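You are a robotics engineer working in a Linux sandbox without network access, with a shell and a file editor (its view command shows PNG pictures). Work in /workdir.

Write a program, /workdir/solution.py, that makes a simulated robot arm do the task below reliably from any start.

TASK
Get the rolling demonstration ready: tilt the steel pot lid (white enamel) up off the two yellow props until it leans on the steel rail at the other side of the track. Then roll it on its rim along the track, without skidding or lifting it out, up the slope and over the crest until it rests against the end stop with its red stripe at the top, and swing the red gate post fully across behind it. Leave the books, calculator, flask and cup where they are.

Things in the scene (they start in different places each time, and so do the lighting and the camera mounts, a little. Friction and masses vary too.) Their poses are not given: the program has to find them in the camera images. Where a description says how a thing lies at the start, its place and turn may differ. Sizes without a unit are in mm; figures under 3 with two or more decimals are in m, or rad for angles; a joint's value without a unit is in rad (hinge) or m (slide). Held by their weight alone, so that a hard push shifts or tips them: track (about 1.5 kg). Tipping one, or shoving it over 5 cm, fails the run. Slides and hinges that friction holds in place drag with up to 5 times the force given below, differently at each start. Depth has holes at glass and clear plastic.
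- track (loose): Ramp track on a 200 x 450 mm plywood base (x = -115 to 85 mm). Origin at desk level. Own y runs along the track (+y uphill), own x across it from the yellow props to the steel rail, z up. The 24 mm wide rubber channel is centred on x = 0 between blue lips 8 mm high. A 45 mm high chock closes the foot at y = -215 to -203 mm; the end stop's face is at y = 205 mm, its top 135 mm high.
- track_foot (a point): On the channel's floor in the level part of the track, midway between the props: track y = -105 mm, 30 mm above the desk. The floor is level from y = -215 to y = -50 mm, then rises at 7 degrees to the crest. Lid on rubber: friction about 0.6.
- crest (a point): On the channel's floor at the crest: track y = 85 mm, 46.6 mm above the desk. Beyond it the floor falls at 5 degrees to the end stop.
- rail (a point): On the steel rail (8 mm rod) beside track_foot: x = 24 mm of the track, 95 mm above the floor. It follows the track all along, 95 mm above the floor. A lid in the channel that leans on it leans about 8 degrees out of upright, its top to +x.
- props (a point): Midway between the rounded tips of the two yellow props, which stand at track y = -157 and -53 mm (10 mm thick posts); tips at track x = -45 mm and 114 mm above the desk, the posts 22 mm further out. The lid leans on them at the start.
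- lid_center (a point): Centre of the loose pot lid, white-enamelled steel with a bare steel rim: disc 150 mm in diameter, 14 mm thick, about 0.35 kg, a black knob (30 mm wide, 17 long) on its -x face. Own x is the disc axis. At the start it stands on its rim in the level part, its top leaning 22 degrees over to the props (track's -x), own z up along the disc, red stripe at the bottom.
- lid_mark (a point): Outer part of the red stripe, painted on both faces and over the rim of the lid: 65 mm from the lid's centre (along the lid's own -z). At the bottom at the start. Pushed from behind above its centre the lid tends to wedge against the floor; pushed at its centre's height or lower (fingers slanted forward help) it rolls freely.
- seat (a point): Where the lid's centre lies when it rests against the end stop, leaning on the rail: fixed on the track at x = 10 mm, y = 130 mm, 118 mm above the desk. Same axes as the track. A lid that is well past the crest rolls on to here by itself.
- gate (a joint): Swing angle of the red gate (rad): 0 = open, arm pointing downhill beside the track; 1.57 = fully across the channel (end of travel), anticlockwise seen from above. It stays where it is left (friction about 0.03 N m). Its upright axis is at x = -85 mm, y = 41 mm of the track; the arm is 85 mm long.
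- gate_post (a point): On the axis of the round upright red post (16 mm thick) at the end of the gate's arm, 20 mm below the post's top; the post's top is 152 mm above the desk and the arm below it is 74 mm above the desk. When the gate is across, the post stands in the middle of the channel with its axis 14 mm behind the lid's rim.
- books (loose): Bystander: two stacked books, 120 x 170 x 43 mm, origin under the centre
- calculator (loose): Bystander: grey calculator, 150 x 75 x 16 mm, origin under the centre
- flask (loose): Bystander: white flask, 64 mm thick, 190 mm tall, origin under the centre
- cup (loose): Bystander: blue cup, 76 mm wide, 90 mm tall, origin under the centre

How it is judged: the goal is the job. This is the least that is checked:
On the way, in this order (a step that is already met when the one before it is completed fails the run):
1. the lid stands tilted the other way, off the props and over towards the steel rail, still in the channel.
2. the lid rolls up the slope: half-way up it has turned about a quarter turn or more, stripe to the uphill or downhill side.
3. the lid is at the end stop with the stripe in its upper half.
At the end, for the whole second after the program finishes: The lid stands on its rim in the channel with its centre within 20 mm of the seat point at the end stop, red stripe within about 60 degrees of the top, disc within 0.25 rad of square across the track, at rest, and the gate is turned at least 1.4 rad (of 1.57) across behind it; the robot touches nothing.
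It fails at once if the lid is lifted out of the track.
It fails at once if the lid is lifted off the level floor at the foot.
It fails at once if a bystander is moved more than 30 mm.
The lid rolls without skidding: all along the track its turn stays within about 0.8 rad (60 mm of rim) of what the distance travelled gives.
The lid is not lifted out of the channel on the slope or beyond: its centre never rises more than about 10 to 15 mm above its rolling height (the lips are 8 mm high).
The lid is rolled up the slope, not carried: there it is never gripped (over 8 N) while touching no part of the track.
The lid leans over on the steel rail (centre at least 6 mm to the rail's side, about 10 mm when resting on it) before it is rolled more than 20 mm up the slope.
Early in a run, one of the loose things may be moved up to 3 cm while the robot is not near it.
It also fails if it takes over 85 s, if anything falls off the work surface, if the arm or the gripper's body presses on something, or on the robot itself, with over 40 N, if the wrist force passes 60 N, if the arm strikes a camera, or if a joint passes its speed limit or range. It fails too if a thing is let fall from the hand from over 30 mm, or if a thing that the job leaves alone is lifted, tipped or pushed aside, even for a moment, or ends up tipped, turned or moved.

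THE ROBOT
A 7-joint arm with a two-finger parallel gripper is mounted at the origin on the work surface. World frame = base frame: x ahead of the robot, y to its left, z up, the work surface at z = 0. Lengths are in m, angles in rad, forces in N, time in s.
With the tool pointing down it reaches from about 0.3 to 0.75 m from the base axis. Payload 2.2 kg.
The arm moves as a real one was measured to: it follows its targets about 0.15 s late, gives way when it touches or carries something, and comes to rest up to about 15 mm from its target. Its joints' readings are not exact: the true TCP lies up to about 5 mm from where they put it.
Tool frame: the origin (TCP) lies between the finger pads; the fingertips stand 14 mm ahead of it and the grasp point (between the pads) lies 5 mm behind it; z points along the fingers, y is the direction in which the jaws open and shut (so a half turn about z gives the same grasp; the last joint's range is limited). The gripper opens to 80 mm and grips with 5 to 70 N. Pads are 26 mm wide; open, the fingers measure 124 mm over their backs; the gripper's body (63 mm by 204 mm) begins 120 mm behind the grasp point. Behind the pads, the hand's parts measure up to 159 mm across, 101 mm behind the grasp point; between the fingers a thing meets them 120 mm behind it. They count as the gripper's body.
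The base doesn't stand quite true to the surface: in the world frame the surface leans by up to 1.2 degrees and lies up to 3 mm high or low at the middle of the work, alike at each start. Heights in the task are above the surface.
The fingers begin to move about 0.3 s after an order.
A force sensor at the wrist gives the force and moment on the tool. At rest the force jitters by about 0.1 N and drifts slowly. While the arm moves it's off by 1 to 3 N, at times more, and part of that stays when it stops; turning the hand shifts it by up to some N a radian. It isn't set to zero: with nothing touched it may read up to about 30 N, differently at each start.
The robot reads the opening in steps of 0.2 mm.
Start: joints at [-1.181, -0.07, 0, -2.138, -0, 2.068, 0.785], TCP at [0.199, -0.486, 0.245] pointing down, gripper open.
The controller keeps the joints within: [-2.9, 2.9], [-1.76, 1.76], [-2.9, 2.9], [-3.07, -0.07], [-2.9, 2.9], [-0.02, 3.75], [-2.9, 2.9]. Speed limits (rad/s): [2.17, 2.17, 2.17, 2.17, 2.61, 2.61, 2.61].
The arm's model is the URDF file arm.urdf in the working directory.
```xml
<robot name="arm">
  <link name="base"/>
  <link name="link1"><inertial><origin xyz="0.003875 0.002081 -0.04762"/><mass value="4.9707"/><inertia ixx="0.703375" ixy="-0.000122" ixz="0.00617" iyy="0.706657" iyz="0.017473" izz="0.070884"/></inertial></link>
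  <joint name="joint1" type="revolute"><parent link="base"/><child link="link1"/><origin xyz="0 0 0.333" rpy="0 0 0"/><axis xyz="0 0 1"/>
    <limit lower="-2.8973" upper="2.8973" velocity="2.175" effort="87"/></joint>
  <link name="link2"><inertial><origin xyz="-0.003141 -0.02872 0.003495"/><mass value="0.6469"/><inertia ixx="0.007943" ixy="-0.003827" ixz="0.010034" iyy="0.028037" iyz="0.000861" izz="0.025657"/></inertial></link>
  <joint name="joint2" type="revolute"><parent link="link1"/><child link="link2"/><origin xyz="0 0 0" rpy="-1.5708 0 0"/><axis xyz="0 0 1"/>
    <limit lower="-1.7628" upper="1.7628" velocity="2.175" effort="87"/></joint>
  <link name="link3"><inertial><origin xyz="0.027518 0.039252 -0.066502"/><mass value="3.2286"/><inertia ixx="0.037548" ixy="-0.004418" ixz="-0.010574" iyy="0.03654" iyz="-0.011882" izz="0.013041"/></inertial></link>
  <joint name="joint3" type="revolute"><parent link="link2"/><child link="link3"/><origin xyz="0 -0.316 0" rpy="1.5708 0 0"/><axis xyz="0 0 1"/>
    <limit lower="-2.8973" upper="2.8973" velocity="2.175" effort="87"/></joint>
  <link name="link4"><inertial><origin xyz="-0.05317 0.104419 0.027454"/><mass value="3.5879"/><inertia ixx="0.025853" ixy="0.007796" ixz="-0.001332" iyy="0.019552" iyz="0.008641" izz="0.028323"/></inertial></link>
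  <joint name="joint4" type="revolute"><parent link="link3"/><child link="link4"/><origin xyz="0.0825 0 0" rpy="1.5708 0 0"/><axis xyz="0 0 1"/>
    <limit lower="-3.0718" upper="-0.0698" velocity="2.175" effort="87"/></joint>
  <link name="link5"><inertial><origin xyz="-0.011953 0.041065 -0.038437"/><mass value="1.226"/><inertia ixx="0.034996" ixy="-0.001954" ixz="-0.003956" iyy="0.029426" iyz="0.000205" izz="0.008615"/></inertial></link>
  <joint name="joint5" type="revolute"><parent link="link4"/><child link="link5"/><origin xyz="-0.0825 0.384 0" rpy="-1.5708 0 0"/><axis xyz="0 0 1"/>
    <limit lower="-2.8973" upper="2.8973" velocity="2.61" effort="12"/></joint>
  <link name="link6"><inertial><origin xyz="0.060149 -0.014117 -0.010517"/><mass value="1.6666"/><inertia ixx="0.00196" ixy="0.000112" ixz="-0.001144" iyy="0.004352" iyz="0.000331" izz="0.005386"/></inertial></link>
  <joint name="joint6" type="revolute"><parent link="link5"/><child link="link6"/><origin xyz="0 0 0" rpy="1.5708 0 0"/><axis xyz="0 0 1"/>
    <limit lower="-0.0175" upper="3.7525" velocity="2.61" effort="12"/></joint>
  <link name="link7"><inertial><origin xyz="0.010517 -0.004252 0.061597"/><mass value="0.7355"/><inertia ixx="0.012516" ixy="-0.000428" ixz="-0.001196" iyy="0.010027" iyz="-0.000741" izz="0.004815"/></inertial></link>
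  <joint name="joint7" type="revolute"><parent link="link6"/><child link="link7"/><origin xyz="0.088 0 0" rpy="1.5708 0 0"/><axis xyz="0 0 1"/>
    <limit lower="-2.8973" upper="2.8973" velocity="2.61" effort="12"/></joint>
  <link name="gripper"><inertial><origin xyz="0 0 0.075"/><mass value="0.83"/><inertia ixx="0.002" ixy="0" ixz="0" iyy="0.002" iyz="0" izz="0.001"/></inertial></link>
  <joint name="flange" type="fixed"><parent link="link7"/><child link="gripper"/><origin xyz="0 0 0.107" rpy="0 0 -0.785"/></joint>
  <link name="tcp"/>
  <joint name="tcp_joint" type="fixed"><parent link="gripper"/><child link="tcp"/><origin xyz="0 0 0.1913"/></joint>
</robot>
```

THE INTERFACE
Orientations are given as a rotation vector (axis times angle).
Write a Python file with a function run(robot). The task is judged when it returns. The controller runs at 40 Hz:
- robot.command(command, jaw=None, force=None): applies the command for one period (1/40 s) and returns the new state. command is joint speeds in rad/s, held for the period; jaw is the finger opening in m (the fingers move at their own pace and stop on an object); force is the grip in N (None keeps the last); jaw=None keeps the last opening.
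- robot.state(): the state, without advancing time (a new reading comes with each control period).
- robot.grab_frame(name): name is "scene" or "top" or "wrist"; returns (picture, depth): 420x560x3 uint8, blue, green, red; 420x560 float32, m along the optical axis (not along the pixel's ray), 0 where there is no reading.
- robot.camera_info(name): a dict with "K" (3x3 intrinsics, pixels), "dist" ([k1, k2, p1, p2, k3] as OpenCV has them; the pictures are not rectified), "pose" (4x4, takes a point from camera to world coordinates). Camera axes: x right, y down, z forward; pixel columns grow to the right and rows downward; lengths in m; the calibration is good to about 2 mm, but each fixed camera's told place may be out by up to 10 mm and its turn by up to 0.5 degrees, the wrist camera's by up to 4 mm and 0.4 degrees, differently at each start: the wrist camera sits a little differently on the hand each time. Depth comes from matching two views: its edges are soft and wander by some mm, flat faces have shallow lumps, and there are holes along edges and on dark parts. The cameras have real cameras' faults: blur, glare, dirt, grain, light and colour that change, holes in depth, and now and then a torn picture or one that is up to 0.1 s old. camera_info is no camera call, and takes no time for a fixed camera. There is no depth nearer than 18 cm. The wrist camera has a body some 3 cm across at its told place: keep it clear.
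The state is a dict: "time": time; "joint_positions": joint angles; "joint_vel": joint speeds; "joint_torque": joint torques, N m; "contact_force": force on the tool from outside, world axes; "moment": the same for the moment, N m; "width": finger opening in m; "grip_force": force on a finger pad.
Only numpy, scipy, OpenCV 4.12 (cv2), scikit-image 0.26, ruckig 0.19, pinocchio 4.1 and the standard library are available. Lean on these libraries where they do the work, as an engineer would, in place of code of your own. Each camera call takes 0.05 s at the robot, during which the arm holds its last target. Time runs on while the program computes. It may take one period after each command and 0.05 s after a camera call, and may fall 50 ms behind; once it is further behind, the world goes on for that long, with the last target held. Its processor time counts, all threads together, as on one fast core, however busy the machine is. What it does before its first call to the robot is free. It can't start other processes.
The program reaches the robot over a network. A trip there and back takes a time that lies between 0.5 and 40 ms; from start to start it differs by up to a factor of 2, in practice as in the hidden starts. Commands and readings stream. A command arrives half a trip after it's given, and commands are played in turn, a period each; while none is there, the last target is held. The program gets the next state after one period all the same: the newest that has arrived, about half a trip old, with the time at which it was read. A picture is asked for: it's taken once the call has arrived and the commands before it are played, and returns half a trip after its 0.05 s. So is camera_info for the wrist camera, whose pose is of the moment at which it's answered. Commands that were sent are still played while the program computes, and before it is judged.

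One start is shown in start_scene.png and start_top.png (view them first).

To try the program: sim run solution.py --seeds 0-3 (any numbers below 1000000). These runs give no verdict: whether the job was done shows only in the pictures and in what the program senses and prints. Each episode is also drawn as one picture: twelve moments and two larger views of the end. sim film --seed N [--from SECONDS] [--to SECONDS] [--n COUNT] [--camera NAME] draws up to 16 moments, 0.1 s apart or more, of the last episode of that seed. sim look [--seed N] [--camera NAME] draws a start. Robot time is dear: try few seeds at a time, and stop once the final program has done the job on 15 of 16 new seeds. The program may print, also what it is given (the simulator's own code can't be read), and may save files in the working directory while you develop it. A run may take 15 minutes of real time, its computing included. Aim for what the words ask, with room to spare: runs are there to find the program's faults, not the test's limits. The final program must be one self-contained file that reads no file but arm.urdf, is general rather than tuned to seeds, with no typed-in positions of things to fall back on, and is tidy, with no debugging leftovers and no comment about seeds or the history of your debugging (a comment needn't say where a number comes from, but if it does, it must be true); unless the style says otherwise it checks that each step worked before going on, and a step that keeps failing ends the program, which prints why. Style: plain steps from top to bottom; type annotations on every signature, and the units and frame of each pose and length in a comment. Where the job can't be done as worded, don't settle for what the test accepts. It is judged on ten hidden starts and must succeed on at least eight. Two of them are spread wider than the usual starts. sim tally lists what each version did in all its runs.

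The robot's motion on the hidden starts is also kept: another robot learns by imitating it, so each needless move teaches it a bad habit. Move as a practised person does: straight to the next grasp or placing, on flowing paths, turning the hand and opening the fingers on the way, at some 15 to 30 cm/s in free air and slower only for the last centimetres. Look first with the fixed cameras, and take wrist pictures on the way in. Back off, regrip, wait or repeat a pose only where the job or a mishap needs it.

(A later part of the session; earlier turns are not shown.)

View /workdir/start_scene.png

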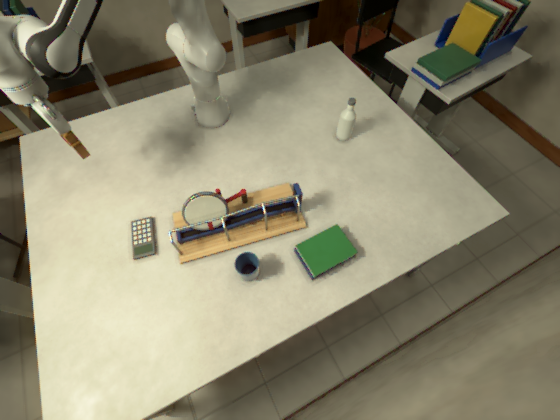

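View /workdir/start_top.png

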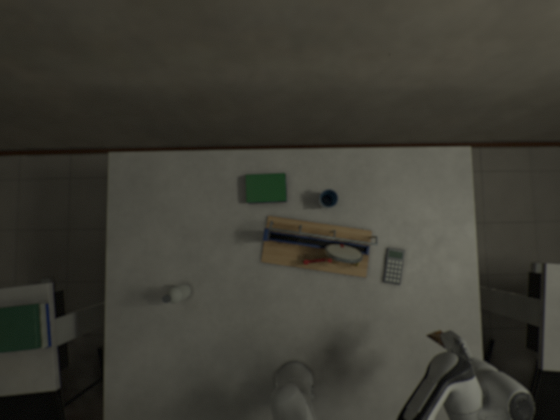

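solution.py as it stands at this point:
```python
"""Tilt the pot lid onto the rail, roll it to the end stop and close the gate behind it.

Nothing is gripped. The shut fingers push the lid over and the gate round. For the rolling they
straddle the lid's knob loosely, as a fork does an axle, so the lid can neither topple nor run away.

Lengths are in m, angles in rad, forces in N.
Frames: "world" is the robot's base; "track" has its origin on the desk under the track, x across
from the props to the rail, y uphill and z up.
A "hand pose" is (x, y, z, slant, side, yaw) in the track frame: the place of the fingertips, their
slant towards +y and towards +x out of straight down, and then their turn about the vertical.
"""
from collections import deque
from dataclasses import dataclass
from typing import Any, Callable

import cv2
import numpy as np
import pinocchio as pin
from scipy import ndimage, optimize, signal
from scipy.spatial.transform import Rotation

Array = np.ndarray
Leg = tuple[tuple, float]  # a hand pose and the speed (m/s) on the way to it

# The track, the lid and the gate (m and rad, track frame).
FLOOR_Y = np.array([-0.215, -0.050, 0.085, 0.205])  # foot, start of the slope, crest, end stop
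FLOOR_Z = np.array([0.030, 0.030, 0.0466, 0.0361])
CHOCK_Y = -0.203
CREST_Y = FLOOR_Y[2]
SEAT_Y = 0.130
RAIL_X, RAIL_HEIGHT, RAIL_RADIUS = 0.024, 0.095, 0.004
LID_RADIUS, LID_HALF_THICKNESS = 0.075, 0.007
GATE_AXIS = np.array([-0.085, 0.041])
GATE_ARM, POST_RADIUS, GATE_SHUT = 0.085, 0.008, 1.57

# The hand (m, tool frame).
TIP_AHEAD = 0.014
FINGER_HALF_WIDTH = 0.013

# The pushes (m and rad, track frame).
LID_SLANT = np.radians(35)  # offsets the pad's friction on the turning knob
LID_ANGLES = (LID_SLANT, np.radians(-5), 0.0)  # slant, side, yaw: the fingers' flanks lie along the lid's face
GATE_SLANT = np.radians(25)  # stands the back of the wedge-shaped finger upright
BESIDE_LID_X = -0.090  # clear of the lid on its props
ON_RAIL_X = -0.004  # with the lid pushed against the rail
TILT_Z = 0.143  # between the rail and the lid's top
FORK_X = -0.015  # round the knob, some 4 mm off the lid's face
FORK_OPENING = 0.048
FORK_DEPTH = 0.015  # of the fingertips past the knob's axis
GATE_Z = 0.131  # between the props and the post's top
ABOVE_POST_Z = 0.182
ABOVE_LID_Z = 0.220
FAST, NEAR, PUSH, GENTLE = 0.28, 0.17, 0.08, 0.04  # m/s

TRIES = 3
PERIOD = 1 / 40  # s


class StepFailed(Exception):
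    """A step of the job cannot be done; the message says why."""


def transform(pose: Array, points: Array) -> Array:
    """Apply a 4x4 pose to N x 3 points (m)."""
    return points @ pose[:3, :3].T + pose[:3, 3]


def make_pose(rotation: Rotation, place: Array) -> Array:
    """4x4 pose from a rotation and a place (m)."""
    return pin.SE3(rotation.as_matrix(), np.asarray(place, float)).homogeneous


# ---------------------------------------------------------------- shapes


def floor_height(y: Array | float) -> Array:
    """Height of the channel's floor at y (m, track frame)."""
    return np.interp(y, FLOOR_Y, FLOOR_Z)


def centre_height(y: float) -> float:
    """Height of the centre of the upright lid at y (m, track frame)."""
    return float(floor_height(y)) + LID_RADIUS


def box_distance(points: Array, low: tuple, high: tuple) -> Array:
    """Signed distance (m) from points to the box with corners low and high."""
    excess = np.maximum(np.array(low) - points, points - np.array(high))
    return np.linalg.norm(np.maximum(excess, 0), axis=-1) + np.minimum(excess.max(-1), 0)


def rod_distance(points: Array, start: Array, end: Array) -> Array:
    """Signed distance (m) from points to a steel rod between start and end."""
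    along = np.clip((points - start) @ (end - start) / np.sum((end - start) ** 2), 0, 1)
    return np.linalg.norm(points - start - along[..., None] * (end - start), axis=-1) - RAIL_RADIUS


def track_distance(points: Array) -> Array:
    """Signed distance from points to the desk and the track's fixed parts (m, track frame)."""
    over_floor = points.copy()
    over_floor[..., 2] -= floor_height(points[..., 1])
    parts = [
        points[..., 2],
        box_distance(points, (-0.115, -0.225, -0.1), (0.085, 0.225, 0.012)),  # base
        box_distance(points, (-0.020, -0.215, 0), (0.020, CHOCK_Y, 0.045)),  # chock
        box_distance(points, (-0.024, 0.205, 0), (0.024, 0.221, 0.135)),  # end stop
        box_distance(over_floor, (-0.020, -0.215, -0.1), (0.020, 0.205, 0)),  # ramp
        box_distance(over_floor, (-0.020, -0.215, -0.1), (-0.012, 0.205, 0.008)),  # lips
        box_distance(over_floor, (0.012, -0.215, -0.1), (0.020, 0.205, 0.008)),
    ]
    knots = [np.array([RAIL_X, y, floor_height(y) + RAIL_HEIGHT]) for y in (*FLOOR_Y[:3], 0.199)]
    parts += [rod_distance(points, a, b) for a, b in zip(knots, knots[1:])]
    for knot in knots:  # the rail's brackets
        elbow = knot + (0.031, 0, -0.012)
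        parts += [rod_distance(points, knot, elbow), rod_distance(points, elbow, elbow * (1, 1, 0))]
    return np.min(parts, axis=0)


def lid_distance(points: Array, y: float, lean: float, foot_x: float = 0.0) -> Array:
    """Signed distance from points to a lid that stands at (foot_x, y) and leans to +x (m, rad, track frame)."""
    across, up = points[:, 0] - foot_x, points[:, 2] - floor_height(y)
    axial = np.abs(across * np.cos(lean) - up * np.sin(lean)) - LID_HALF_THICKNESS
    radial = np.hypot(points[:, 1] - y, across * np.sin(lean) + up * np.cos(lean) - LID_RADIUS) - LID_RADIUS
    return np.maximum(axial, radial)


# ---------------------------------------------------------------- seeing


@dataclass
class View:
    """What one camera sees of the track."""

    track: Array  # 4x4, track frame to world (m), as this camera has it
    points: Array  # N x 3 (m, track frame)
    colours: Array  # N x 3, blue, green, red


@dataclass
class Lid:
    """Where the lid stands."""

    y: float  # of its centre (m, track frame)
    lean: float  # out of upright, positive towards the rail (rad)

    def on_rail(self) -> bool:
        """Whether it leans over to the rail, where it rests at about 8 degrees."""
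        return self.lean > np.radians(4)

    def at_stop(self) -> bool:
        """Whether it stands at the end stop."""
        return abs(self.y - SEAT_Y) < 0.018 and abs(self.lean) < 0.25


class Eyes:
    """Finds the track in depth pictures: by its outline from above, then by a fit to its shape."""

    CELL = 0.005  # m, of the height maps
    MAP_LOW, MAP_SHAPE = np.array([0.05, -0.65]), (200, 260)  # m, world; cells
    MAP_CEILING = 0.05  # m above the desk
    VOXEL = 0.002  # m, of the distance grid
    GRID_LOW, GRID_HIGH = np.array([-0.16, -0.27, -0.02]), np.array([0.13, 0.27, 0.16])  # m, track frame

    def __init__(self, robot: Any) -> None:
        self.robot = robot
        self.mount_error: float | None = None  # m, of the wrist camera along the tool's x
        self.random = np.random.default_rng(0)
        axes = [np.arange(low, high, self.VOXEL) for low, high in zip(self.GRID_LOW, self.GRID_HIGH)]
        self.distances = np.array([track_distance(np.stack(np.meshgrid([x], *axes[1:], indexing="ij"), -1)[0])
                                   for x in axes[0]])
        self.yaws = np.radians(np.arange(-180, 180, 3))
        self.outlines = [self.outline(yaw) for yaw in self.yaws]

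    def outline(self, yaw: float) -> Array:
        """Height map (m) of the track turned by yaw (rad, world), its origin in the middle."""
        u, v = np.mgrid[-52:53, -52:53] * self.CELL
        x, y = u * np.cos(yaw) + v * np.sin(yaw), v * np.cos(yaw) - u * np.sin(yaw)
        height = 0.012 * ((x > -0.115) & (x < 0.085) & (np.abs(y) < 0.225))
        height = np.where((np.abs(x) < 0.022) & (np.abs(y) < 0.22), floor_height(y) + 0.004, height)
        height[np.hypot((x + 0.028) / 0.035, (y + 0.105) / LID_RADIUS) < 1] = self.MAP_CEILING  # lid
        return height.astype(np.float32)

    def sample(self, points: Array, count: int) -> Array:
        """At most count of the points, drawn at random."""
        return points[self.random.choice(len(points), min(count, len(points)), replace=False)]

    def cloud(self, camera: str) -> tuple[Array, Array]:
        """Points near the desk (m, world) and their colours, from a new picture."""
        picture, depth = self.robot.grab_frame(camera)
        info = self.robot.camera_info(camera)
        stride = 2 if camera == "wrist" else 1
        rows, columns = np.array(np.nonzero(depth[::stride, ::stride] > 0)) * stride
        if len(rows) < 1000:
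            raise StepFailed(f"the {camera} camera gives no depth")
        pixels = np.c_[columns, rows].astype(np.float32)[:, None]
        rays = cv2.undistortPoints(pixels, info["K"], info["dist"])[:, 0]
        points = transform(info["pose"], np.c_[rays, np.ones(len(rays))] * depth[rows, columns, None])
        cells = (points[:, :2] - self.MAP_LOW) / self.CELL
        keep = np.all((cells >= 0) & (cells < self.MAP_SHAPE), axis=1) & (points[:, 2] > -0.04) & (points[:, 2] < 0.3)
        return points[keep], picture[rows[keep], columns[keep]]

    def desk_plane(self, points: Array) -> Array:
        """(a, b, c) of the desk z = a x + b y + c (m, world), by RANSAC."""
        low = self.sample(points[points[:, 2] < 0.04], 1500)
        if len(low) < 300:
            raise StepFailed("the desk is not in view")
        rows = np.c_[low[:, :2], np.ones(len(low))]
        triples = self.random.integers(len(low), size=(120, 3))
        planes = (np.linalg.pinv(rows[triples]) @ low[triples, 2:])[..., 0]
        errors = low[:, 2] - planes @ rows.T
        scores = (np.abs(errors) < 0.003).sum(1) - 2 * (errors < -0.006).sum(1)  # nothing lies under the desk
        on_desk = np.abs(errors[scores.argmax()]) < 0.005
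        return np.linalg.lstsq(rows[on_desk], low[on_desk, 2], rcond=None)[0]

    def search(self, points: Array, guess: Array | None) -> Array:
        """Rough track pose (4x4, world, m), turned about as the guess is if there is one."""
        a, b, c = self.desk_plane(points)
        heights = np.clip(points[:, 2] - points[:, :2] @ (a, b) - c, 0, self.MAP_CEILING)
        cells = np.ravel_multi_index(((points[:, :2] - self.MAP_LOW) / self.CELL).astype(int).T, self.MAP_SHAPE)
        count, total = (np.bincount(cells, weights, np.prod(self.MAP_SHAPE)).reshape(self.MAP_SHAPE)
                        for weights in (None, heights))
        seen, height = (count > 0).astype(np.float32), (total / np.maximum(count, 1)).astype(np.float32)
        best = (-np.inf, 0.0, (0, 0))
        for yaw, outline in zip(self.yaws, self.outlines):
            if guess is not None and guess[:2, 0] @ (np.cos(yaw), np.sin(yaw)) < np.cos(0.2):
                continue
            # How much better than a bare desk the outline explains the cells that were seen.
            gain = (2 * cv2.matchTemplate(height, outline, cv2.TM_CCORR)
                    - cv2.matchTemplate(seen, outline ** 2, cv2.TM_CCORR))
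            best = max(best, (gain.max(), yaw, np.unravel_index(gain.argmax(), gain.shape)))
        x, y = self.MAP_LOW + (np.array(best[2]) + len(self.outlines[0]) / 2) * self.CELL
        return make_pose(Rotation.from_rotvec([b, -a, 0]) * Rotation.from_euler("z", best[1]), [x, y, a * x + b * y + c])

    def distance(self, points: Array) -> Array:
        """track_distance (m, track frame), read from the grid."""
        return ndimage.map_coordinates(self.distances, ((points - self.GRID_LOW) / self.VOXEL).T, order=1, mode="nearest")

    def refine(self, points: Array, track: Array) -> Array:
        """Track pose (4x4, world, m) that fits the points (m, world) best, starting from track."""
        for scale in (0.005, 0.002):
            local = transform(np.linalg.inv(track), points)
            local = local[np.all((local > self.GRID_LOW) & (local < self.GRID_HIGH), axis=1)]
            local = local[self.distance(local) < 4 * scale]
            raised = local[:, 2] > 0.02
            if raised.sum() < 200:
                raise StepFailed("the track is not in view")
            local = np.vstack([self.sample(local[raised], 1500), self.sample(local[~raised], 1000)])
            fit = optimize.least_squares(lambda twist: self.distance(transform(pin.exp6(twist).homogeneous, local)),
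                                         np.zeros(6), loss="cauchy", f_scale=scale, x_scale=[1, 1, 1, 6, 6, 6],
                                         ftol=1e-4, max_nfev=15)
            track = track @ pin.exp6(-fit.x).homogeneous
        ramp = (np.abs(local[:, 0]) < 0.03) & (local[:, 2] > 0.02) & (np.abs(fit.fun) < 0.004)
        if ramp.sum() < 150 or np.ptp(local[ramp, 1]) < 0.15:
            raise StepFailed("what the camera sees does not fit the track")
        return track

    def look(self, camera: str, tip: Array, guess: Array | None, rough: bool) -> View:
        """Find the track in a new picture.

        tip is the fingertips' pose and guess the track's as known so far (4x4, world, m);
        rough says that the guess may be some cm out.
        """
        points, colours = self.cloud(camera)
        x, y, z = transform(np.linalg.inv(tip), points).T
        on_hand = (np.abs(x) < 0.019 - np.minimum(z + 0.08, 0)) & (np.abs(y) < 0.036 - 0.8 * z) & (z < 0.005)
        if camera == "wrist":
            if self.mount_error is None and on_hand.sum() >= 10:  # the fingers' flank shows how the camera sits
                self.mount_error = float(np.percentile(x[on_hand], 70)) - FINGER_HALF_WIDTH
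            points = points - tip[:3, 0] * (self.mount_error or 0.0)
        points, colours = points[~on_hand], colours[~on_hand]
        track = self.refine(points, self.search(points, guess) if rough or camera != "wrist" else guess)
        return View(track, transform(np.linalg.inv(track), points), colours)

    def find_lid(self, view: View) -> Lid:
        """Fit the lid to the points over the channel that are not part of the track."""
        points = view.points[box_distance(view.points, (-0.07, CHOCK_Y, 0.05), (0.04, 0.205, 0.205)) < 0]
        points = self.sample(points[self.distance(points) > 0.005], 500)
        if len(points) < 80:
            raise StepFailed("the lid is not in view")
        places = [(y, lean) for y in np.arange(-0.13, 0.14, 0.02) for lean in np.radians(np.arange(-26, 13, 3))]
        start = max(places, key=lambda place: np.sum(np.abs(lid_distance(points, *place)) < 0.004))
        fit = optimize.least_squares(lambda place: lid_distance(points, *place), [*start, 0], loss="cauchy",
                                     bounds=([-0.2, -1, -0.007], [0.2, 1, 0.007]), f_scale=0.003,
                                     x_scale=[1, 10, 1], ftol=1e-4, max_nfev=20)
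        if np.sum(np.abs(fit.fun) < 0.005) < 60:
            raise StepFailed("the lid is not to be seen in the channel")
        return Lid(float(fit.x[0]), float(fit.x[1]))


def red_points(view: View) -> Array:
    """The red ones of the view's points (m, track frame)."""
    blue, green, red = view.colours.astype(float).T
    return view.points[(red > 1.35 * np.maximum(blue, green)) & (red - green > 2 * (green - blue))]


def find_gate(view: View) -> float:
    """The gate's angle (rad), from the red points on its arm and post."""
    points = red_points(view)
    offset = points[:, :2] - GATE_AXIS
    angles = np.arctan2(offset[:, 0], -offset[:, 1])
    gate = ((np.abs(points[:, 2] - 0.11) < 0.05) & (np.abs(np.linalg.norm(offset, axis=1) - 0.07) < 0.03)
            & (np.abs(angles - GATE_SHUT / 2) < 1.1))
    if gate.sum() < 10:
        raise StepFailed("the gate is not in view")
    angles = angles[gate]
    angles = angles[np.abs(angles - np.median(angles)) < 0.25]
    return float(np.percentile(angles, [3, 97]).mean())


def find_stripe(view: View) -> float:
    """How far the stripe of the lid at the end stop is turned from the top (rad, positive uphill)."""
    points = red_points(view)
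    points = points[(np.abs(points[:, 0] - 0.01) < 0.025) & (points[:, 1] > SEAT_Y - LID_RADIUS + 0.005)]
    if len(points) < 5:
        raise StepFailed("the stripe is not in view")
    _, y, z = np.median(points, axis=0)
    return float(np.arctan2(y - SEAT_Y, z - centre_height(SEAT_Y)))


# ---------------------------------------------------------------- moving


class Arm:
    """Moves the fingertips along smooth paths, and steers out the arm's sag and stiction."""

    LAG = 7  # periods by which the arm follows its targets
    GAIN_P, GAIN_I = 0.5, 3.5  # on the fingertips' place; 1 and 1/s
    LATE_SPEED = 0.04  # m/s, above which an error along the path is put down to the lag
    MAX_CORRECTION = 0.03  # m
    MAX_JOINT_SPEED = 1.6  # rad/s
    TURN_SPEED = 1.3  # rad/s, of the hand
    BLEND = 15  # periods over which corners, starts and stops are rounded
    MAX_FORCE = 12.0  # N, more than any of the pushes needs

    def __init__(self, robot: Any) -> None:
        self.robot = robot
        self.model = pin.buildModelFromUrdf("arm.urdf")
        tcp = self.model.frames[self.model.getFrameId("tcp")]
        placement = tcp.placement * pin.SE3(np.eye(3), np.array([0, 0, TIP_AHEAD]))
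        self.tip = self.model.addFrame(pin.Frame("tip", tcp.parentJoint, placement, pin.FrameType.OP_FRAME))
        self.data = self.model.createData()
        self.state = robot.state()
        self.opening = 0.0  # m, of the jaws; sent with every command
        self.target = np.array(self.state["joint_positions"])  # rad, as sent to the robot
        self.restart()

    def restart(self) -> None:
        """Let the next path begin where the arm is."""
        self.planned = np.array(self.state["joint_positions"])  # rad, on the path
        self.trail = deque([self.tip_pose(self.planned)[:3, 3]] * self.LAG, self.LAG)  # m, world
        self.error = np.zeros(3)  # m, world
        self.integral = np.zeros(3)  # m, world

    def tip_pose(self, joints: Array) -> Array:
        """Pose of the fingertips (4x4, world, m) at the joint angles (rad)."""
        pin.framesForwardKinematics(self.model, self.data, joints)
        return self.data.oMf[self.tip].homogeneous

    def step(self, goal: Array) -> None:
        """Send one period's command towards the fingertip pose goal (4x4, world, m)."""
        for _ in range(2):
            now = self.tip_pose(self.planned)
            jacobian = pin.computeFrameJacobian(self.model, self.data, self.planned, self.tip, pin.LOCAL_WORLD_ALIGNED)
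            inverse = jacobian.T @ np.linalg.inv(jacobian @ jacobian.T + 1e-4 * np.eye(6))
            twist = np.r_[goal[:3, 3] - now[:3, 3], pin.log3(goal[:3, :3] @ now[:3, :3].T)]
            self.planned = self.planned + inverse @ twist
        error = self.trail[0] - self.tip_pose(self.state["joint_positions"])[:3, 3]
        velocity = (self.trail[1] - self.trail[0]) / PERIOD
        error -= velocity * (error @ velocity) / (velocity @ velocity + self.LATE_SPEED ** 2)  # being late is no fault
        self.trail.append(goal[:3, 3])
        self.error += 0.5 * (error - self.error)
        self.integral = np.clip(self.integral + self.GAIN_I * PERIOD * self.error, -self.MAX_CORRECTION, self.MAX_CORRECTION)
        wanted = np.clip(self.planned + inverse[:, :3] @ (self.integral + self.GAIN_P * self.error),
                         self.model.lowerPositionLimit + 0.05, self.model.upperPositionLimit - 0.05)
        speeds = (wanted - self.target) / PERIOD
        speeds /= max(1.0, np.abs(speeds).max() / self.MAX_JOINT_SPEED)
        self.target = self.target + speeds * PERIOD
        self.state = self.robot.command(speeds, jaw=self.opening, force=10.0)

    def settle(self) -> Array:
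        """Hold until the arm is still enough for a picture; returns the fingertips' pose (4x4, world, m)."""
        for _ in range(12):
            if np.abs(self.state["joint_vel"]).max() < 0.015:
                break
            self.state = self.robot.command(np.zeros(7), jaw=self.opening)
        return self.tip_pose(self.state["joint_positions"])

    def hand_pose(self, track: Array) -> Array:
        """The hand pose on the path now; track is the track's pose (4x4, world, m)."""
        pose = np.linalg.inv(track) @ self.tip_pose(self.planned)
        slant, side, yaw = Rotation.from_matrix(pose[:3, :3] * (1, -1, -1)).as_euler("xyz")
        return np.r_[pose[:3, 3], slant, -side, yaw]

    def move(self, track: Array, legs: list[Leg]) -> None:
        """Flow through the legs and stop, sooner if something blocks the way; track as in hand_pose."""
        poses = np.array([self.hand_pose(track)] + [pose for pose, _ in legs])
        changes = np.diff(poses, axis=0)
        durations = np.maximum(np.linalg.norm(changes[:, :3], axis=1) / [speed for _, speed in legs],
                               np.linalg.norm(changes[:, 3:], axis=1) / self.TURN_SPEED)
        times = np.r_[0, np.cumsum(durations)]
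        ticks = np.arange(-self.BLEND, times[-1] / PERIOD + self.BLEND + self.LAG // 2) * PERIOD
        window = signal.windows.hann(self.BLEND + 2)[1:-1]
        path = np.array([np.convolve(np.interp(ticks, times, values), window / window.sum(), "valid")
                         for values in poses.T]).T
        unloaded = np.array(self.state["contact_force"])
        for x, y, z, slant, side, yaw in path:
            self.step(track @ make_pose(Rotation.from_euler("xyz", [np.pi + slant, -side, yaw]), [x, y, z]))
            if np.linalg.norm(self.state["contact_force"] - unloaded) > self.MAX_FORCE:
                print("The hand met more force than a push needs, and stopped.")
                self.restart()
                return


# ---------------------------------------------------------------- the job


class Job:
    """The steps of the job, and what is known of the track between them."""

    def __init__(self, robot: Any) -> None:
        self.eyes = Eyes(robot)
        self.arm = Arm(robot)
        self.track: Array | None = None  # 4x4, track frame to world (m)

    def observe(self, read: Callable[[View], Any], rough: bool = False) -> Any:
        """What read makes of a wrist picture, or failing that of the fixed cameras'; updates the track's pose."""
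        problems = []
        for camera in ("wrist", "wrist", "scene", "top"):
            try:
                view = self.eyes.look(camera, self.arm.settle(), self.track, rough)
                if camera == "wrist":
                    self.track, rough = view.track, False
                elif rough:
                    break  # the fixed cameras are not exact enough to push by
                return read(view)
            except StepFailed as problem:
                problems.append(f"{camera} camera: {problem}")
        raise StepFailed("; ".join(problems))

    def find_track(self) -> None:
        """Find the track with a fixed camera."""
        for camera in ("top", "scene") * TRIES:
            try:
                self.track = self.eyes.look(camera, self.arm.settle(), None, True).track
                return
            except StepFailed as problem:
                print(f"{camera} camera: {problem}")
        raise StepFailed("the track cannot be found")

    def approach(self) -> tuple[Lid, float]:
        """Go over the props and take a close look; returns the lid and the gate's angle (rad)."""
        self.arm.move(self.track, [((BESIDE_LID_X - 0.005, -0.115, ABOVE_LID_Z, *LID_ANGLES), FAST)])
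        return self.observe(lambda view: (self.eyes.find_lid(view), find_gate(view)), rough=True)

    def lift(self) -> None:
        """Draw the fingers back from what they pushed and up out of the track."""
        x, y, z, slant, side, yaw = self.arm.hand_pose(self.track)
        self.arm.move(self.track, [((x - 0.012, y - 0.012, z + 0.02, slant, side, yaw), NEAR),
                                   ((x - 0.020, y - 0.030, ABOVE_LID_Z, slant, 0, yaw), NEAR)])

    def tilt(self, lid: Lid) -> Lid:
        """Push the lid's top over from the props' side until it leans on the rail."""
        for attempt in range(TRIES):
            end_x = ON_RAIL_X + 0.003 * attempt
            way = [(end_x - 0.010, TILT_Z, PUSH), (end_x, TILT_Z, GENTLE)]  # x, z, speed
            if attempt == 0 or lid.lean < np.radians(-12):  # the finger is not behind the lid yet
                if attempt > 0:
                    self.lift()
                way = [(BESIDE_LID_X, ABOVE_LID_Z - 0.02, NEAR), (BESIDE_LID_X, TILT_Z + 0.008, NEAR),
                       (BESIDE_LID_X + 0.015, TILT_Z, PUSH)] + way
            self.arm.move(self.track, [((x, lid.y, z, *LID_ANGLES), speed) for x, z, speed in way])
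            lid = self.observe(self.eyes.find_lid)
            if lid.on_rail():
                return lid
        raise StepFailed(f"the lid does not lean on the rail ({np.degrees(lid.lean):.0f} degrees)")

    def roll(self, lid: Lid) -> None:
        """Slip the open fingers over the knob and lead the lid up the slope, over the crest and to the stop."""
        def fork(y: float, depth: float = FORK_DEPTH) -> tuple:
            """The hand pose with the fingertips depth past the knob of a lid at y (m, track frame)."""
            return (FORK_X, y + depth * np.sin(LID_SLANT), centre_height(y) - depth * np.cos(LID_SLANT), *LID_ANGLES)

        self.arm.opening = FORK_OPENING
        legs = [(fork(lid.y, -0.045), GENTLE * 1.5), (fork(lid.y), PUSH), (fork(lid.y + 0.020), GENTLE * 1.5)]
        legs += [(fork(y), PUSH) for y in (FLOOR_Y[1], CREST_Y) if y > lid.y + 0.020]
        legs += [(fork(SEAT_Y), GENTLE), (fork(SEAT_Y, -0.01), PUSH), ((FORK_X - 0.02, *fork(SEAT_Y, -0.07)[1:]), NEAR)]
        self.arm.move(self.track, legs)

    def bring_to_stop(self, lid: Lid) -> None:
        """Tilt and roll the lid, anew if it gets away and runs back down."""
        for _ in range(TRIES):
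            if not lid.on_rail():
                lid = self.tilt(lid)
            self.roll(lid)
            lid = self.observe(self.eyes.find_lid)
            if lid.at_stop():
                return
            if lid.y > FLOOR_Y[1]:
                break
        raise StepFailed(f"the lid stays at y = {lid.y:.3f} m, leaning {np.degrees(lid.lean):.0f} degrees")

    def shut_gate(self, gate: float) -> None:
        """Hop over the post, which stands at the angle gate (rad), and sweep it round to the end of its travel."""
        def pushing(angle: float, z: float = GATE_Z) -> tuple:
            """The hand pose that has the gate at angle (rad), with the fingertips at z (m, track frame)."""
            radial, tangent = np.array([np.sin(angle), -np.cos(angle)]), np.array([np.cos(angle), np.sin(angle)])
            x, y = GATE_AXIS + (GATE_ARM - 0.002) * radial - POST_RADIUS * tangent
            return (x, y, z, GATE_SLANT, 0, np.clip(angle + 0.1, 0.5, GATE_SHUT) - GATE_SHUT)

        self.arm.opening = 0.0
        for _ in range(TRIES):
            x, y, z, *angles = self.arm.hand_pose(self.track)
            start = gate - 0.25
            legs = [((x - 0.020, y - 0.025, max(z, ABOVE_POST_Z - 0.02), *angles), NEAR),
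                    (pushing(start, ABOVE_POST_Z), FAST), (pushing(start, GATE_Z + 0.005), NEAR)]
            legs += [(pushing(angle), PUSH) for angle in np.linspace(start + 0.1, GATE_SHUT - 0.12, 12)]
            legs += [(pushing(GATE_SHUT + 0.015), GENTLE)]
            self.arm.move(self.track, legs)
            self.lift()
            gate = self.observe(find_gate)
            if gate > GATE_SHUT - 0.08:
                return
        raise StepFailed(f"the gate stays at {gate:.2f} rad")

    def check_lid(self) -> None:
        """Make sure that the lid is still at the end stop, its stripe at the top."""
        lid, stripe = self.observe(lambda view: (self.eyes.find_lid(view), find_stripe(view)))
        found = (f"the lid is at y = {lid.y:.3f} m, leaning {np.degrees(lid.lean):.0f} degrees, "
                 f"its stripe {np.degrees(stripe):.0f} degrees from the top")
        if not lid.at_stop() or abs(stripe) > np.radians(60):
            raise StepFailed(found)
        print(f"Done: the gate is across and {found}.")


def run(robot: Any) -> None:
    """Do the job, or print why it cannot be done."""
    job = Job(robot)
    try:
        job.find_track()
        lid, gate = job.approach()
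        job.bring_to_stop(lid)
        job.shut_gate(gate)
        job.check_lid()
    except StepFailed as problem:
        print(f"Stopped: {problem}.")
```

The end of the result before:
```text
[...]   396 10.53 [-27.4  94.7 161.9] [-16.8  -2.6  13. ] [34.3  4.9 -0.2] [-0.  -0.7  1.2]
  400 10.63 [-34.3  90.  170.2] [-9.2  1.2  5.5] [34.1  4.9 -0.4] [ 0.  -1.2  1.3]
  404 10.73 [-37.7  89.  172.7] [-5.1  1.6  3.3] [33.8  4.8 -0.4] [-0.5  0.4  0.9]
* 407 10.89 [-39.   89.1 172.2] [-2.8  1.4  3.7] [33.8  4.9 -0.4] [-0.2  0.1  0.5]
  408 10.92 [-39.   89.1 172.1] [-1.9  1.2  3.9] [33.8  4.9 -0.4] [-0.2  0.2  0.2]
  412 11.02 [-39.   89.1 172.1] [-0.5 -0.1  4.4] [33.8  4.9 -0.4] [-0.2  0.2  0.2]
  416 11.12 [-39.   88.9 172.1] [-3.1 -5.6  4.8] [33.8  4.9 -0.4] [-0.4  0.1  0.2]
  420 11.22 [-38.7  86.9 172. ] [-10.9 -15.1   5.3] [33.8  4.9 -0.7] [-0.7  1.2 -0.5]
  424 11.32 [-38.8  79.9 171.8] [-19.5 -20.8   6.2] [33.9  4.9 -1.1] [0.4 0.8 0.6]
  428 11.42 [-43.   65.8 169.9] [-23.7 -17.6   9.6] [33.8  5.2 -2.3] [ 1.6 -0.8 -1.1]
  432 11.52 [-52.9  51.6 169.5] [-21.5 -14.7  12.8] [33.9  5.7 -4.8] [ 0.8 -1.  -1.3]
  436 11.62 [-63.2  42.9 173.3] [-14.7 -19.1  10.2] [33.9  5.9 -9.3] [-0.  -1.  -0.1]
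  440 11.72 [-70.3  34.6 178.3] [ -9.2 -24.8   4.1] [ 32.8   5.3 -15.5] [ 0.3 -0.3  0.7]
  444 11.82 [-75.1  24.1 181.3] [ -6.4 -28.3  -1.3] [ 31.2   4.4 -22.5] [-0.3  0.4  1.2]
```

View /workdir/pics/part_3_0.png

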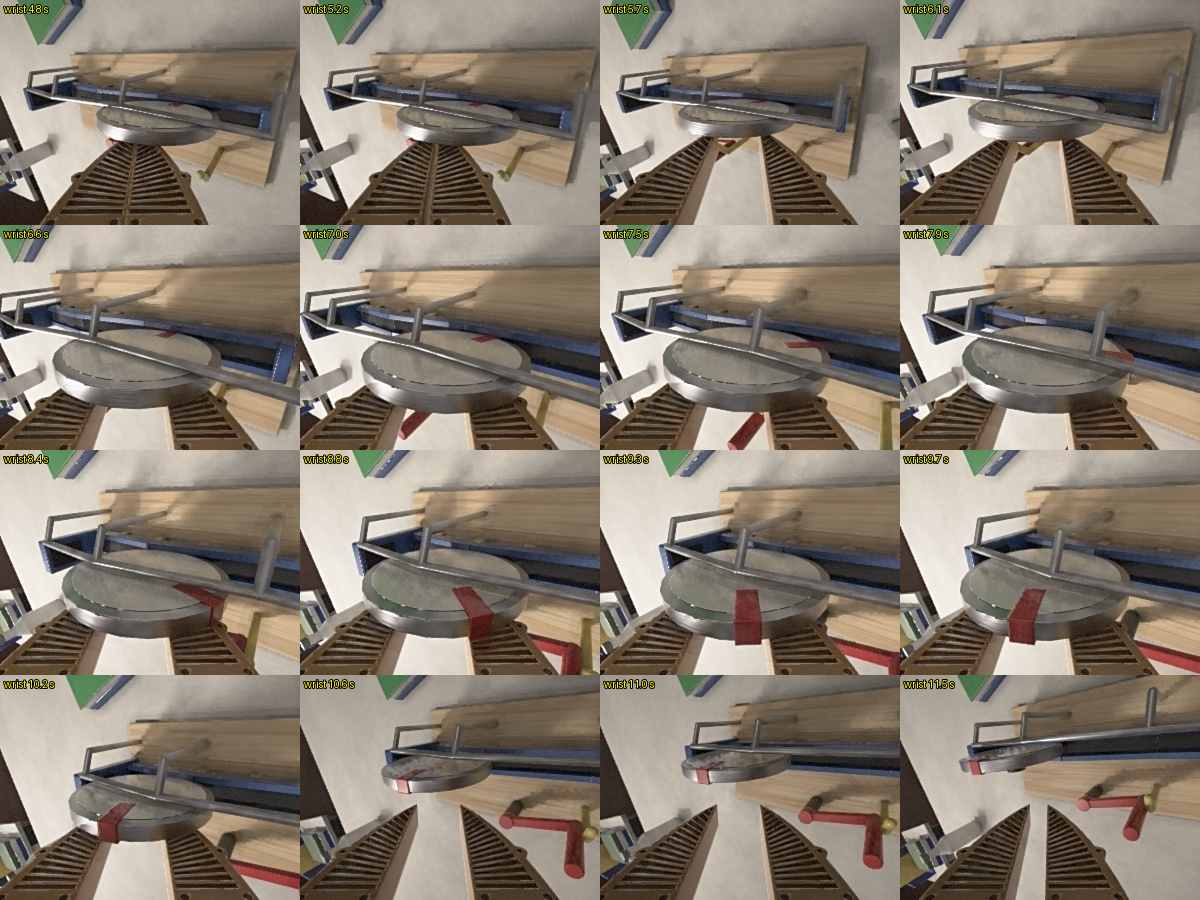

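```bash
cd /workdir; sed 's/        st=s.r.command(v, \*\*k); s.log.append((np.array(v), st)); return st/        if 215<len(s.log)<375 and len(s.log)%12==0: s.grab_frame("wrist"); s.camera_info("wrist")\n&/' dev/wrap.txt > dev/wrap2.txt; cat solution.py dev/wrap2.txt > dev/try.py; sim run dev/try.py --seeds 1
cat > dev/ls.py <<'E'
import sys;sys.path[:0]=['dev','.'];import solution as S,pickle,numpy as np,cv2
from scipy.optimize import least_squares
np.set_printoptions(precision=1,suppress=True)
class R:
    def grab_frame(s,n): return s.f[1]
    def camera_info(s,n): return s.f[2]
    def state(s): return d['log'][0][1]
r=R();E=S.Eyes(r);d=pickle.load(open(sys.argv[1],'rb'));W=d['tracks'][1][1];a=S.Arm(r)
for f in d['frames'][1:]:
    r.f=f;T=a.tip_pose(d['log'][max(f[3]-1,0)][1]['joint_positions'])
    try: v=E.look(f[0],T,W,False);l=E.find_lid(v)
    except S.StepFailed as e: print(e);continue
    P=v.points[(abs(S.lid_distance(v.points,l.y,l.lean))<.012)&(v.points[:,2]>.055)];P=P[E.distance(P)>.004]
    def res(p):
        Q=(P-[p[2],p[0],0])@S.Rotation.from_euler('z',p[3]).as_matrix()+[p[2],p[0],0];return S.lid_distance(Q,*p[:3])
    p=least_squares(res,[l.y,l.lean,0,0],loss='cauchy',f_scale=.001,x_scale=[1,10,1,10]).x
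    D=np.linalg.inv(W)@v.track
    print(f[3],'y %.0f lean %.1f foot %.1f yaw %.1f'%(p[0]*1e3,np.degrees(p[1]),p[2]*1e3,np.degrees(p[3])),'centre %.1f'%(p[2]*1e3+75*np.sin(p[1])),len(P),'tip',(np.linalg.inv(v.track)@T)[:3,3]*1e3,'D',D[:3,3]*1e3)
E
python dev/ls.py dev/r_c0f85c36.pkl
```

```text
seed 1: stopped at 3.31 s: the program stopped with an error, or used up its computing time (3.31 s, 0.31 s of it while the program computed)
  peaks (forces smoothed over 0.04 s; joint_speed as a share of its limit): {'wrist_N': 2.22, 'joint_speed': 0.45}
  printed:
    Traceback (most recent call last):
      File "/workdir/dev/try.py", line 578, in run
        try: _run(w)
             ~~~~^^^
      File "/workdir/dev/try.py", line 540, in run
        lid, gate = job.approach()
                    ~~~~~~~~~~~~^^
      File "/workdir/dev/try.py", line 453, in approach
        return self.observe(lambda view: (self.eyes.find_lid(view), find_gate(view)), rough=True)
               ~~~~~~~~~~~~^^^^^^^^^^^^^^^^^^^^^^^^^^^^^^^^^^^^^^^^^^^^^^^^^^^^^^^^^^^^^^^^^^^^^^
      File "/workdir/dev/try.py", line 430, in observe
        view = self.eyes.look(camera, self.arm.settle(), self.track, rough)
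      File "/workdir/dev/try.py", line 570, in look
        v=lk(self,cam,tip,guess,rough)
      File "/workdir/dev/try.py", line 271, in look
        track = self.refine(points, self.search(points, guess) if rough or camera != "wrist" else guess)
                                    ~~~~~~~~~~~^^^^^^^^^^^^^^^
      File "/workdir/dev/try.py", line 219, in search
        cells = np.ravel_multi_index(((points[:, :2] - self.MAP_LOW) / self.CELL).astype(int).T, self.MAP_SHAPE)
    ValueError: invalid entry in coordinates array
    /workdir/dev/r_c0f85c36.pkl
seed 1 drawn, picture: /workdir/pics/film_10_1.png
1 run
Traceback (most recent call last):
  File "/workdir/dev/ls.py", line 8, in <module>
    r=R();E=S.Eyes(r);d=pickle.load(open(sys.argv[1],'rb'));W=d['tracks'][1][1];a=S.Arm(r)
                                                              ~~~~~~~~~~~^^^
IndexError: list index out of range
```

```bash
cd /workdir; sed -i 's/astype(int).T, self.MAP_SHAPE)/astype(int).T, self.MAP_SHAPE, "clip")/' solution.py; cat solution.py dev/wrap2.txt > dev/try.py; sim run dev/try.py --seeds 1; python dev/ls.py dev/r_c0f85c36.pkl
```

```text
seed 1: ran (19.63 s, 0.52 s of it while the program computed)
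  peaks (forces smoothed over 0.04 s; joint_speed as a share of its limit): {'wrist_N': 7.84, 'joint_speed': 0.46}
  printed:
      look wrist shift [  1.3 -13.9  10.2] [-0.5 -0.7  1.1] mount -1.2
      [wrist] lid y -107 lean -21.9
      gate 0.19
      look wrist shift [-0.5 -1.8 -1.1] [-0.1 -0.1 -0. ] mount -1.2
      [wrist] lid y -107 lean 7.1
      look wrist shift [ 5.7  1.2 -0.2] [ 0.1 -0.   0.1] mount -1.2
      [wrist] lid y 130 lean -1.0
      look wrist shift [-2.9 -0.8 -0.4] [-0.2  0.3 -0. ] mount -1.2
      gate 1.61
      look wrist shift [0.  0.1 0. ] [ 0. -0.  0.] mount -1.2
      [wrist] lid y 130 lean -1.0
    Done: the gate is across and the lid is at y = 0.130 m, leaning -1 degrees, its stripe -3 degrees from the top.
    /workdir/dev/r_c0f85c36.pkl
seed 1 drawn, picture: /workdir/pics/film_11_1.png
1 run
115 y -108 lean -22.1 foot 2.3 yaw -0.2 centre -25.9 4143 tip [ -90.3 -104.3  210.9] D [0.  0.2 0. ]
210 y -108 lean 7.1 foot 2.5 yaw 0.0 centre 11.7 1142 tip [  -4.3 -106.4  143.2] D [-0.5 -1.7 -1.1]
216 y -108 lean 7.1 foot 2.4 yaw -0.1 centre 11.6 1129 tip [  -4.3 -106.4  143.2] D [-0.5 -1.8 -1.1]
228 y -108 lean 7.2 foot 2.4 yaw 0.0 centre 11.7 1141 tip [  -4.1 -105.1  145.8] D [-0.5 -5.4 -2. ]
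240 y -108 lean 7.0 foot 2.5 yaw -0.1 centre 11.7 1120 tip [  -5.8 -122.8  140.7] D [-1.8 -4.6 -1.4]
252 y -108 lean 7.1 foot 2.4 yaw -0.3 centre 11.7 875 tip [ -14.5 -129.   135.9] D [-3.1  2.1 -5.6]
264 y -112 lean 7.0 foot 2.3 yaw -0.1 centre 11.5 941 tip [ -14.8 -114.2  114.7] D [-0.7  1.3 -4.7]
276 y -112 lean 7.1 foot 2.1 yaw -0.0 centre 11.3 822 tip [ -14.9 -101.4   93.9] D [-0.8  1.6 -1.8]
288 y -95 lean 7.1 foot 2.1 yaw 0.1 centre 11.4 751 tip [-16.  -85.9  93.6] D [-0.6  2.6 -1.5]
300 y -70 lean 6.8 foot 2.2 yaw 0.1 centre 11.1 712 tip [-16.3 -62.5  92. ] D [ 0.4  2.7 -0.8]
312 y -49 lean 6.1 foot 2.1 yaw -0.9 centre 10.1 633 tip [-16.9 -37.7  94.1] D [ 0.8  2.  -1.4]
324 y -25 lean 4.9 foot 3.3 yaw -1.9 centre 9.7 578 tip [-17.3 -16.8  96.4] D [ 1.6  3.3 -0.6]
336 y -0 lean 4.8 foot 3.7 yaw -1.9 centre 10.0 692 tip [-18.3   8.1  98.8] D [ 2.4  3.2 -0.8]
348 y 54 lean 3.1 foot 19.8 yaw -1.2 centre 23.8 886 tip [-18.7  32.6 102.2] D [ 2.9  3.1 -1. ]
360 y 47 lean 2.4 foot 5.3 yaw -0.7 centre 8.4 1061 tip [-19.5  56.  104.9] D [ 3.8  3.3 -0.9]
372 y 69 lean 1.9 foot 19.8 yaw -0.6 centre 22.3 1007 tip [-19.8  80.7 108.2] D [ 4.3  2.3 -1.3]
461 y 130 lean -0.9 foot 6.3 yaw -0.2 centre 5.2 2179 tip [-46.8  91.  174.2] D [ 5.1 -0.6 -1.4]
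656 y 130 lean -0.9 foot 6.0 yaw -0.0 centre 4.9 1283 tip [-22.2   9.6 219.1] D [ 2.3 -1.5 -1.7]
656 y 130 lean -1.1 foot 6.6 yaw -0.1 centre 5.2 1299 tip [-22.2   9.6 219. ] D [ 2.3 -1.5 -1.7]
```

```bash
cd /workdir; python - <<'E'
s=open('solution.py').read()
def rep(a,b):
    global s
    assert a in s,a
    s=s.replace(a,b)
rep("LID_SLANT = np.radians(35) ","LID_SLANT = np.radians(38) ")
rep("(LID_SLANT, np.radians(-5), 0.0)","(LID_SLANT, np.radians(-3), np.radians(2))")
rep("ON_RAIL_X = -0.004 ","ON_RAIL_X = -0.0045 ")
rep("FORK_X = -0.015  # round the knob, some 4 mm","FORK_X = -0.0125  # round the knob, some 3 mm")
rep("        self.mount_error: float | None = None  # m, of the wrist camera along the tool's x\n","")
rep(s[s.index('    def look('):s.index('    def find_lid')],'''    def look(self, camera: str, guess: Array | None, rough: bool) -> View:
        """Find the track in a new picture; guess is its pose so far (4x4, world, m), some cm out if rough."""
        points, colours = self.cloud(camera)
        track = self.refine(points, self.search(points, guess) if rough else guess)
        return View(track, transform(np.linalg.inv(track), points), colours)

''')
rep('''    colours: Array  # N x 3, blue, green, red
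''','''    colours: Array  # N x 3, blue, green, red

    def split_off_hand(self, tip: Array) -> Array:
        """Drop the points on the hand at pose tip (4x4, track frame, m) and return them (m, fingertips' frame)."""
        local = transform(np.linalg.inv(tip), self.points)
        x, y, z = local.T
        on_hand = (np.abs(x) < 0.019 - np.minimum(z + 0.08, 0)) & (np.abs(y) < 0.036 - 0.8 * z) & (z < 0.005)
        self.points, self.colours = self.points[~on_hand], self.colours[~on_hand]
        return local[on_hand]
''')
rep('''    def step(self, goal: Array) -> None:
        """Send one period's command towards the fingertip pose goal (4x4, world, m)."""''','''    def step(self, goal: Array, give: Array) -> None:
        """Send one period's command towards the fingertip pose goal (4x4, world, m), less give (m, world)."""''')
rep("self.error += 0.5 * (error - self.error)","self.error += 0.5 * (error + give - self.error)")
rep("less give (m, world)","shifted by give (m, world)")
rep('''    MAX_FORCE =''','''    FREE_FORCE, SOFTNESS = 1.0, 0.0015  # N and m/N: a soft move gives way to what exceeds the sensor's error
    MAX_FORCE =''')
rep('''        self.restart()

    def restart''','''        self.restart()
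        self.tare()

    def tare(self) -> None:
        """Take the force now as that of the free hand."""
        self.unloaded = np.array(self.state["contact_force"])  # N, world

    def restart''')
rep('''legs: list[Leg]) -> None:
        """Flow through the legs and stop, sooner if something blocks the way; track as in hand_pose."""''','''legs: list[Leg], soft: bool = False) -> None:
        """Flow through the legs and stop, sooner if something blocks the way.

        track is the track's pose (4x4, world, m). A soft move gives way when the lid presses it off the rail's side.
        """''')
rep(s[s.index('        unloaded = np.array(self.state["contact_force"])\n        for'):s.index('                print("The hand met')],'''        across, first_force = track[:3, 0], np.array(self.state["contact_force"])
        for x, y, z, slant, side, yaw in path:
            pressing = max((self.unloaded - self.state["contact_force"]) @ across - self.FREE_FORCE, 0) if soft else 0
            self.step(track @ make_pose(Rotation.from_euler("xyz", [np.pi + slant, -side, yaw]), [x, y, z]),
                      -self.SOFTNESS * pressing * across)
            if np.linalg.norm(self.state["contact_force"] - first_force) > self.MAX_FORCE:
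''')
rep(s[s.index("        self.track: Array | None = None"):s.index("    def lift(")],'''        self.track = np.eye(4)  # track frame to world (m), as the arm steers by it
        self.flank_error: float | None = None  # m along the tool's x, of the fingers as the wrist camera sees them

    def look_from_afar(self, cameras: tuple[str, ...], guess: Array | None) -> Array:
        """The track's pose (4x4, world, m) from the first of the fixed cameras that finds it."""
        for camera in cameras * TRIES:
            try:
                return self.eyes.look(camera, guess, rough=True).track
            except StepFailed as problem:
                print(f"{camera} camera: {problem}")
        raise StepFailed("the track cannot be found")

    def look_closely(self, rough: bool) -> View:
        """Take a wrist picture and shift the track so that the fingertips stand in it where that shows them."""
        tip = self.arm.settle()
        view = self.eyes.look("wrist", self.track, rough)
        seen_tip = np.linalg.inv(view.track) @ tip
        fingers = view.split_off_hand(seen_tip)
        if self.flank_error is None:
            self.flank_error = np.percentile(fingers[:, 0], 70) - FINGER_HALF_WIDTH if len(fingers) >= 10 else 0.0
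        self.track[:3, 3] = tip[:3, 3] - self.track[:3, :3] @ (seen_tip[:3, 3] + self.flank_error * seen_tip[:3, 0])
        return view

    def observe(self, read: Callable[[View], Any], cameras: tuple[str, ...] = ("wrist", "wrist", "scene", "top"),
                rough: bool = False) -> Any:
        """What read makes of the view of the first of the cameras that shows it."""
        problems = []
        for camera in cameras:
            try:
                if camera == "wrist":
                    return read(self.look_closely(rough))
                view = self.eyes.look(camera, self.track, rough=True)
                view.split_off_hand(np.linalg.inv(self.track) @ self.arm.settle())
                return read(view)
            except StepFailed as problem:
                problems.append(f"{camera} camera: {problem}")
        raise StepFailed("; ".join(problems))

    def approach(self) -> tuple[Lid, float]:
        """Find the track, go over its props and take a close look; returns the lid and the gate's angle (rad)."""
        first = self.look_from_afar(("top", "scene"), None)
        self.arm.move(first, [((BESIDE_LID_X - 0.005, -0.115, ABOVE_LID_Z, *LID_ANGLES), FAST)])
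        # The track may have been moved meanwhile. Its turn comes from the fixed cameras, because
        # the wrist camera's includes the errors of the joints' readings.
        self.track = self.look_from_afar(("scene", "top"), None)
        turn = pin.log3(self.track[:3, :3].T @ first[:3, :3])
        if np.linalg.norm(turn) < np.radians(1.5):
            self.track[:3, :3] = self.track[:3, :3] @ pin.exp3(turn / 2)
        lid, gate = self.observe(lambda view: (self.eyes.find_lid(view), find_gate(view)), rough=True)
        if self.flank_error is None:
            raise StepFailed("the wrist camera does not find the track")
        self.arm.tare()
        return lid, gate

''')
rep('("scene", "top"), None)\n        turn','("scene", "top"), first)\n        turn')
rep("        job.find_track()\n","")
rep("for x, z, speed in way])","for x, z, speed in way], soft=True)")
rep('''        legs += [(fork(SEAT_Y), GENTLE), (fork(SEAT_Y, -0.01), PUSH), ((FORK_X - 0.02, *fork(SEAT_Y, -0.07)[1:]), NEAR)]
        self.arm.move(self.track, legs)
''','''        legs += [(fork(SEAT_Y), GENTLE * 1.5)]
        self.arm.move(self.track, legs, soft=True)
''')
rep('''            lid = self.observe(self.eyes.find_lid)
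            if lid.at_stop():
                return
            if lid.y''','''            lid = self.observe(self.eyes.find_lid, ("scene", "top", "wrist"))
            if lid.at_stop():
                return
            self.lift()
            if lid.y''')
rep('''        self.arm.opening = 0.0
        for _ in range(TRIES):
            x, y, z, *angles = self.arm.hand_pose(self.track)
''','''        for _ in range(TRIES):
            x, y, z, *angles = self.arm.hand_pose(self.track)
''')
rep('''            legs = [((x - 0.020, y - 0.025, max(z, ABOVE_POST_Z - 0.02), *angles), NEAR),
''','''            legs = [((x - 0.010, y - 0.012, z + 0.015, *angles), PUSH),
                    ((x - 0.030, y - 0.050, max(z, ABOVE_POST_Z - 0.015), *angles), NEAR),
''')
rep("            self.arm.move(self.track, legs)\n            self.lift()","            self.arm.move(self.track, legs, shut_from=2)\n            self.lift()")
rep("soft: bool = False) -> None:","soft: bool = False, shut_from: int | None = None) -> None:")
rep('''off the rail's side.
''','''off the rail's side.
        The fingers shut on the way, from the leg with the index shut_from.
''')
rep('''        for x, y, z, slant, side, yaw in path:
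''','''        for tick, (x, y, z, slant, side, yaw) in enumerate(path):
            if shut_from is not None and tick * PERIOD >= times[shut_from]:
                self.opening = 0.0
''')
open('solution.py','w').write(s)
w=open('dev/wrap.txt').read()
w=w[:w.index("    lk=Eyes.look")]+'''    lk=Job.look_closely
    def look(self, rough):
        g=self.track.copy(); v=lk(self,rough); D=np.linalg.inv(g)@self.track; E=np.linalg.inv(g)@v.track
        print('  shift', (D[:3,3]*1000).round(1), 'wrist turn', Rotation.from_matrix(E[:3,:3]).as_euler('xyz',True).round(1), 'flank', round(self.flank_error*1000,1))
        return v
    Job.look_closely=look
'''+w[w.index("    global find_gate"):]
w=w.replace("(len(w.log), track)","(len(w.log), track.copy())")
open('dev/wrap.txt','w').write(w)
E
cat solution.py dev/wrap.txt > dev/try.py; sim run dev/try.py --seeds 2-4
```

```text
seed 2: ran (17.3 s, 0.69 s of it while the program computed)
  peaks (forces smoothed over 0.04 s; joint_speed as a share of its limit): {'wrist_N': 7.06, 'joint_speed': 0.57}
  printed:
      shift [  8.4 -12.    8. ] wrist turn [-0.4 -0.4  1.2] flank -2.1
      [wrist] lid y -98 lean -22.0
      gate 0.11
      shift [-0.3 -0.1 -0.9] wrist turn [-0.5 -0.5  1.1] flank -2.1
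      [wrist] lid y -98 lean 7.2
      [scene] lid y 131 lean 7.4
      shift [ 0.1  0.8 -0.4] wrist turn [-0.6 -0.1  1.3] flank -2.1
      gate 1.59
      shift [-0.1 -0.1  0.2] wrist turn [-0.6 -0.2  1.3] flank -2.1
      [wrist] lid y 128 lean 10.3
    Done: the gate is across and the lid is at y = 0.128 m, leaning 10 degrees, its stripe -9 degrees from the top.
    /workdir/dev/r_a35e64c4.pkl
seed 3: ran (12.83 s, 0.63 s of it while the program computed)
  peaks (forces smoothed over 0.04 s; joint_speed as a share of its limit): {'wrist_N': 4.9, 'joint_speed': 0.34}
  printed:
      shift [-0.4 -4.6  3.7] wrist turn [ 0.5 -0.5  1.2] flank 0.3
      [wrist] lid y -108 lean -21.6
      gate 0.26
      shift [ 0.   0.1 -0. ] wrist turn [ 0.4 -0.5  1.3] flank 0.3
      [wrist] lid y -108 lean 7.2
      [scene] lid y 110 lean 7.1
    Stopped: the lid stays at y = 0.110 m, leaning 7 degrees.
    /workdir/dev/r_39ef4363.pkl
seed 4: ran (17.0 s, 0.71 s of it while the program computed)
  peaks (forces smoothed over 0.04 s; joint_speed as a share of its limit): {'wrist_N': 9.27, 'joint_speed': 0.52}
  printed:
      shift [ 7.9  2.2 -8.4] wrist turn [ 0.4 -1.   1.5] flank 1.0
      [wrist] lid y -110 lean -21.8
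      gate 0.30
      shift [0.3 0.1 0.5] wrist turn [ 0.3 -1.   1.5] flank 1.0
      [wrist] lid y -109 lean 7.2
      [scene] lid y 127 lean 5.7
      shift [-0.2 -0.4 -0.4] wrist turn [ 0.2 -0.6  1.7] flank 1.0
      gate 1.58
      shift [ 0.1 -0.2  0. ] wrist turn [ 0.2 -0.7  1.7] flank 1.0
      [wrist] lid y 127 lean 9.7
    Done: the gate is across and the lid is at y = 0.127 m, leaning 10 degrees, its stripe 2 degrees from the top.
    /workdir/dev/r_75d642e4.pkl
seed 2 drawn, picture: /workdir/pics/film_14_2.png
seed 3 drawn, picture: /workdir/pics/film_14_3.png
seed 4 drawn, picture: /workdir/pics/film_14_4.png
3 run
```

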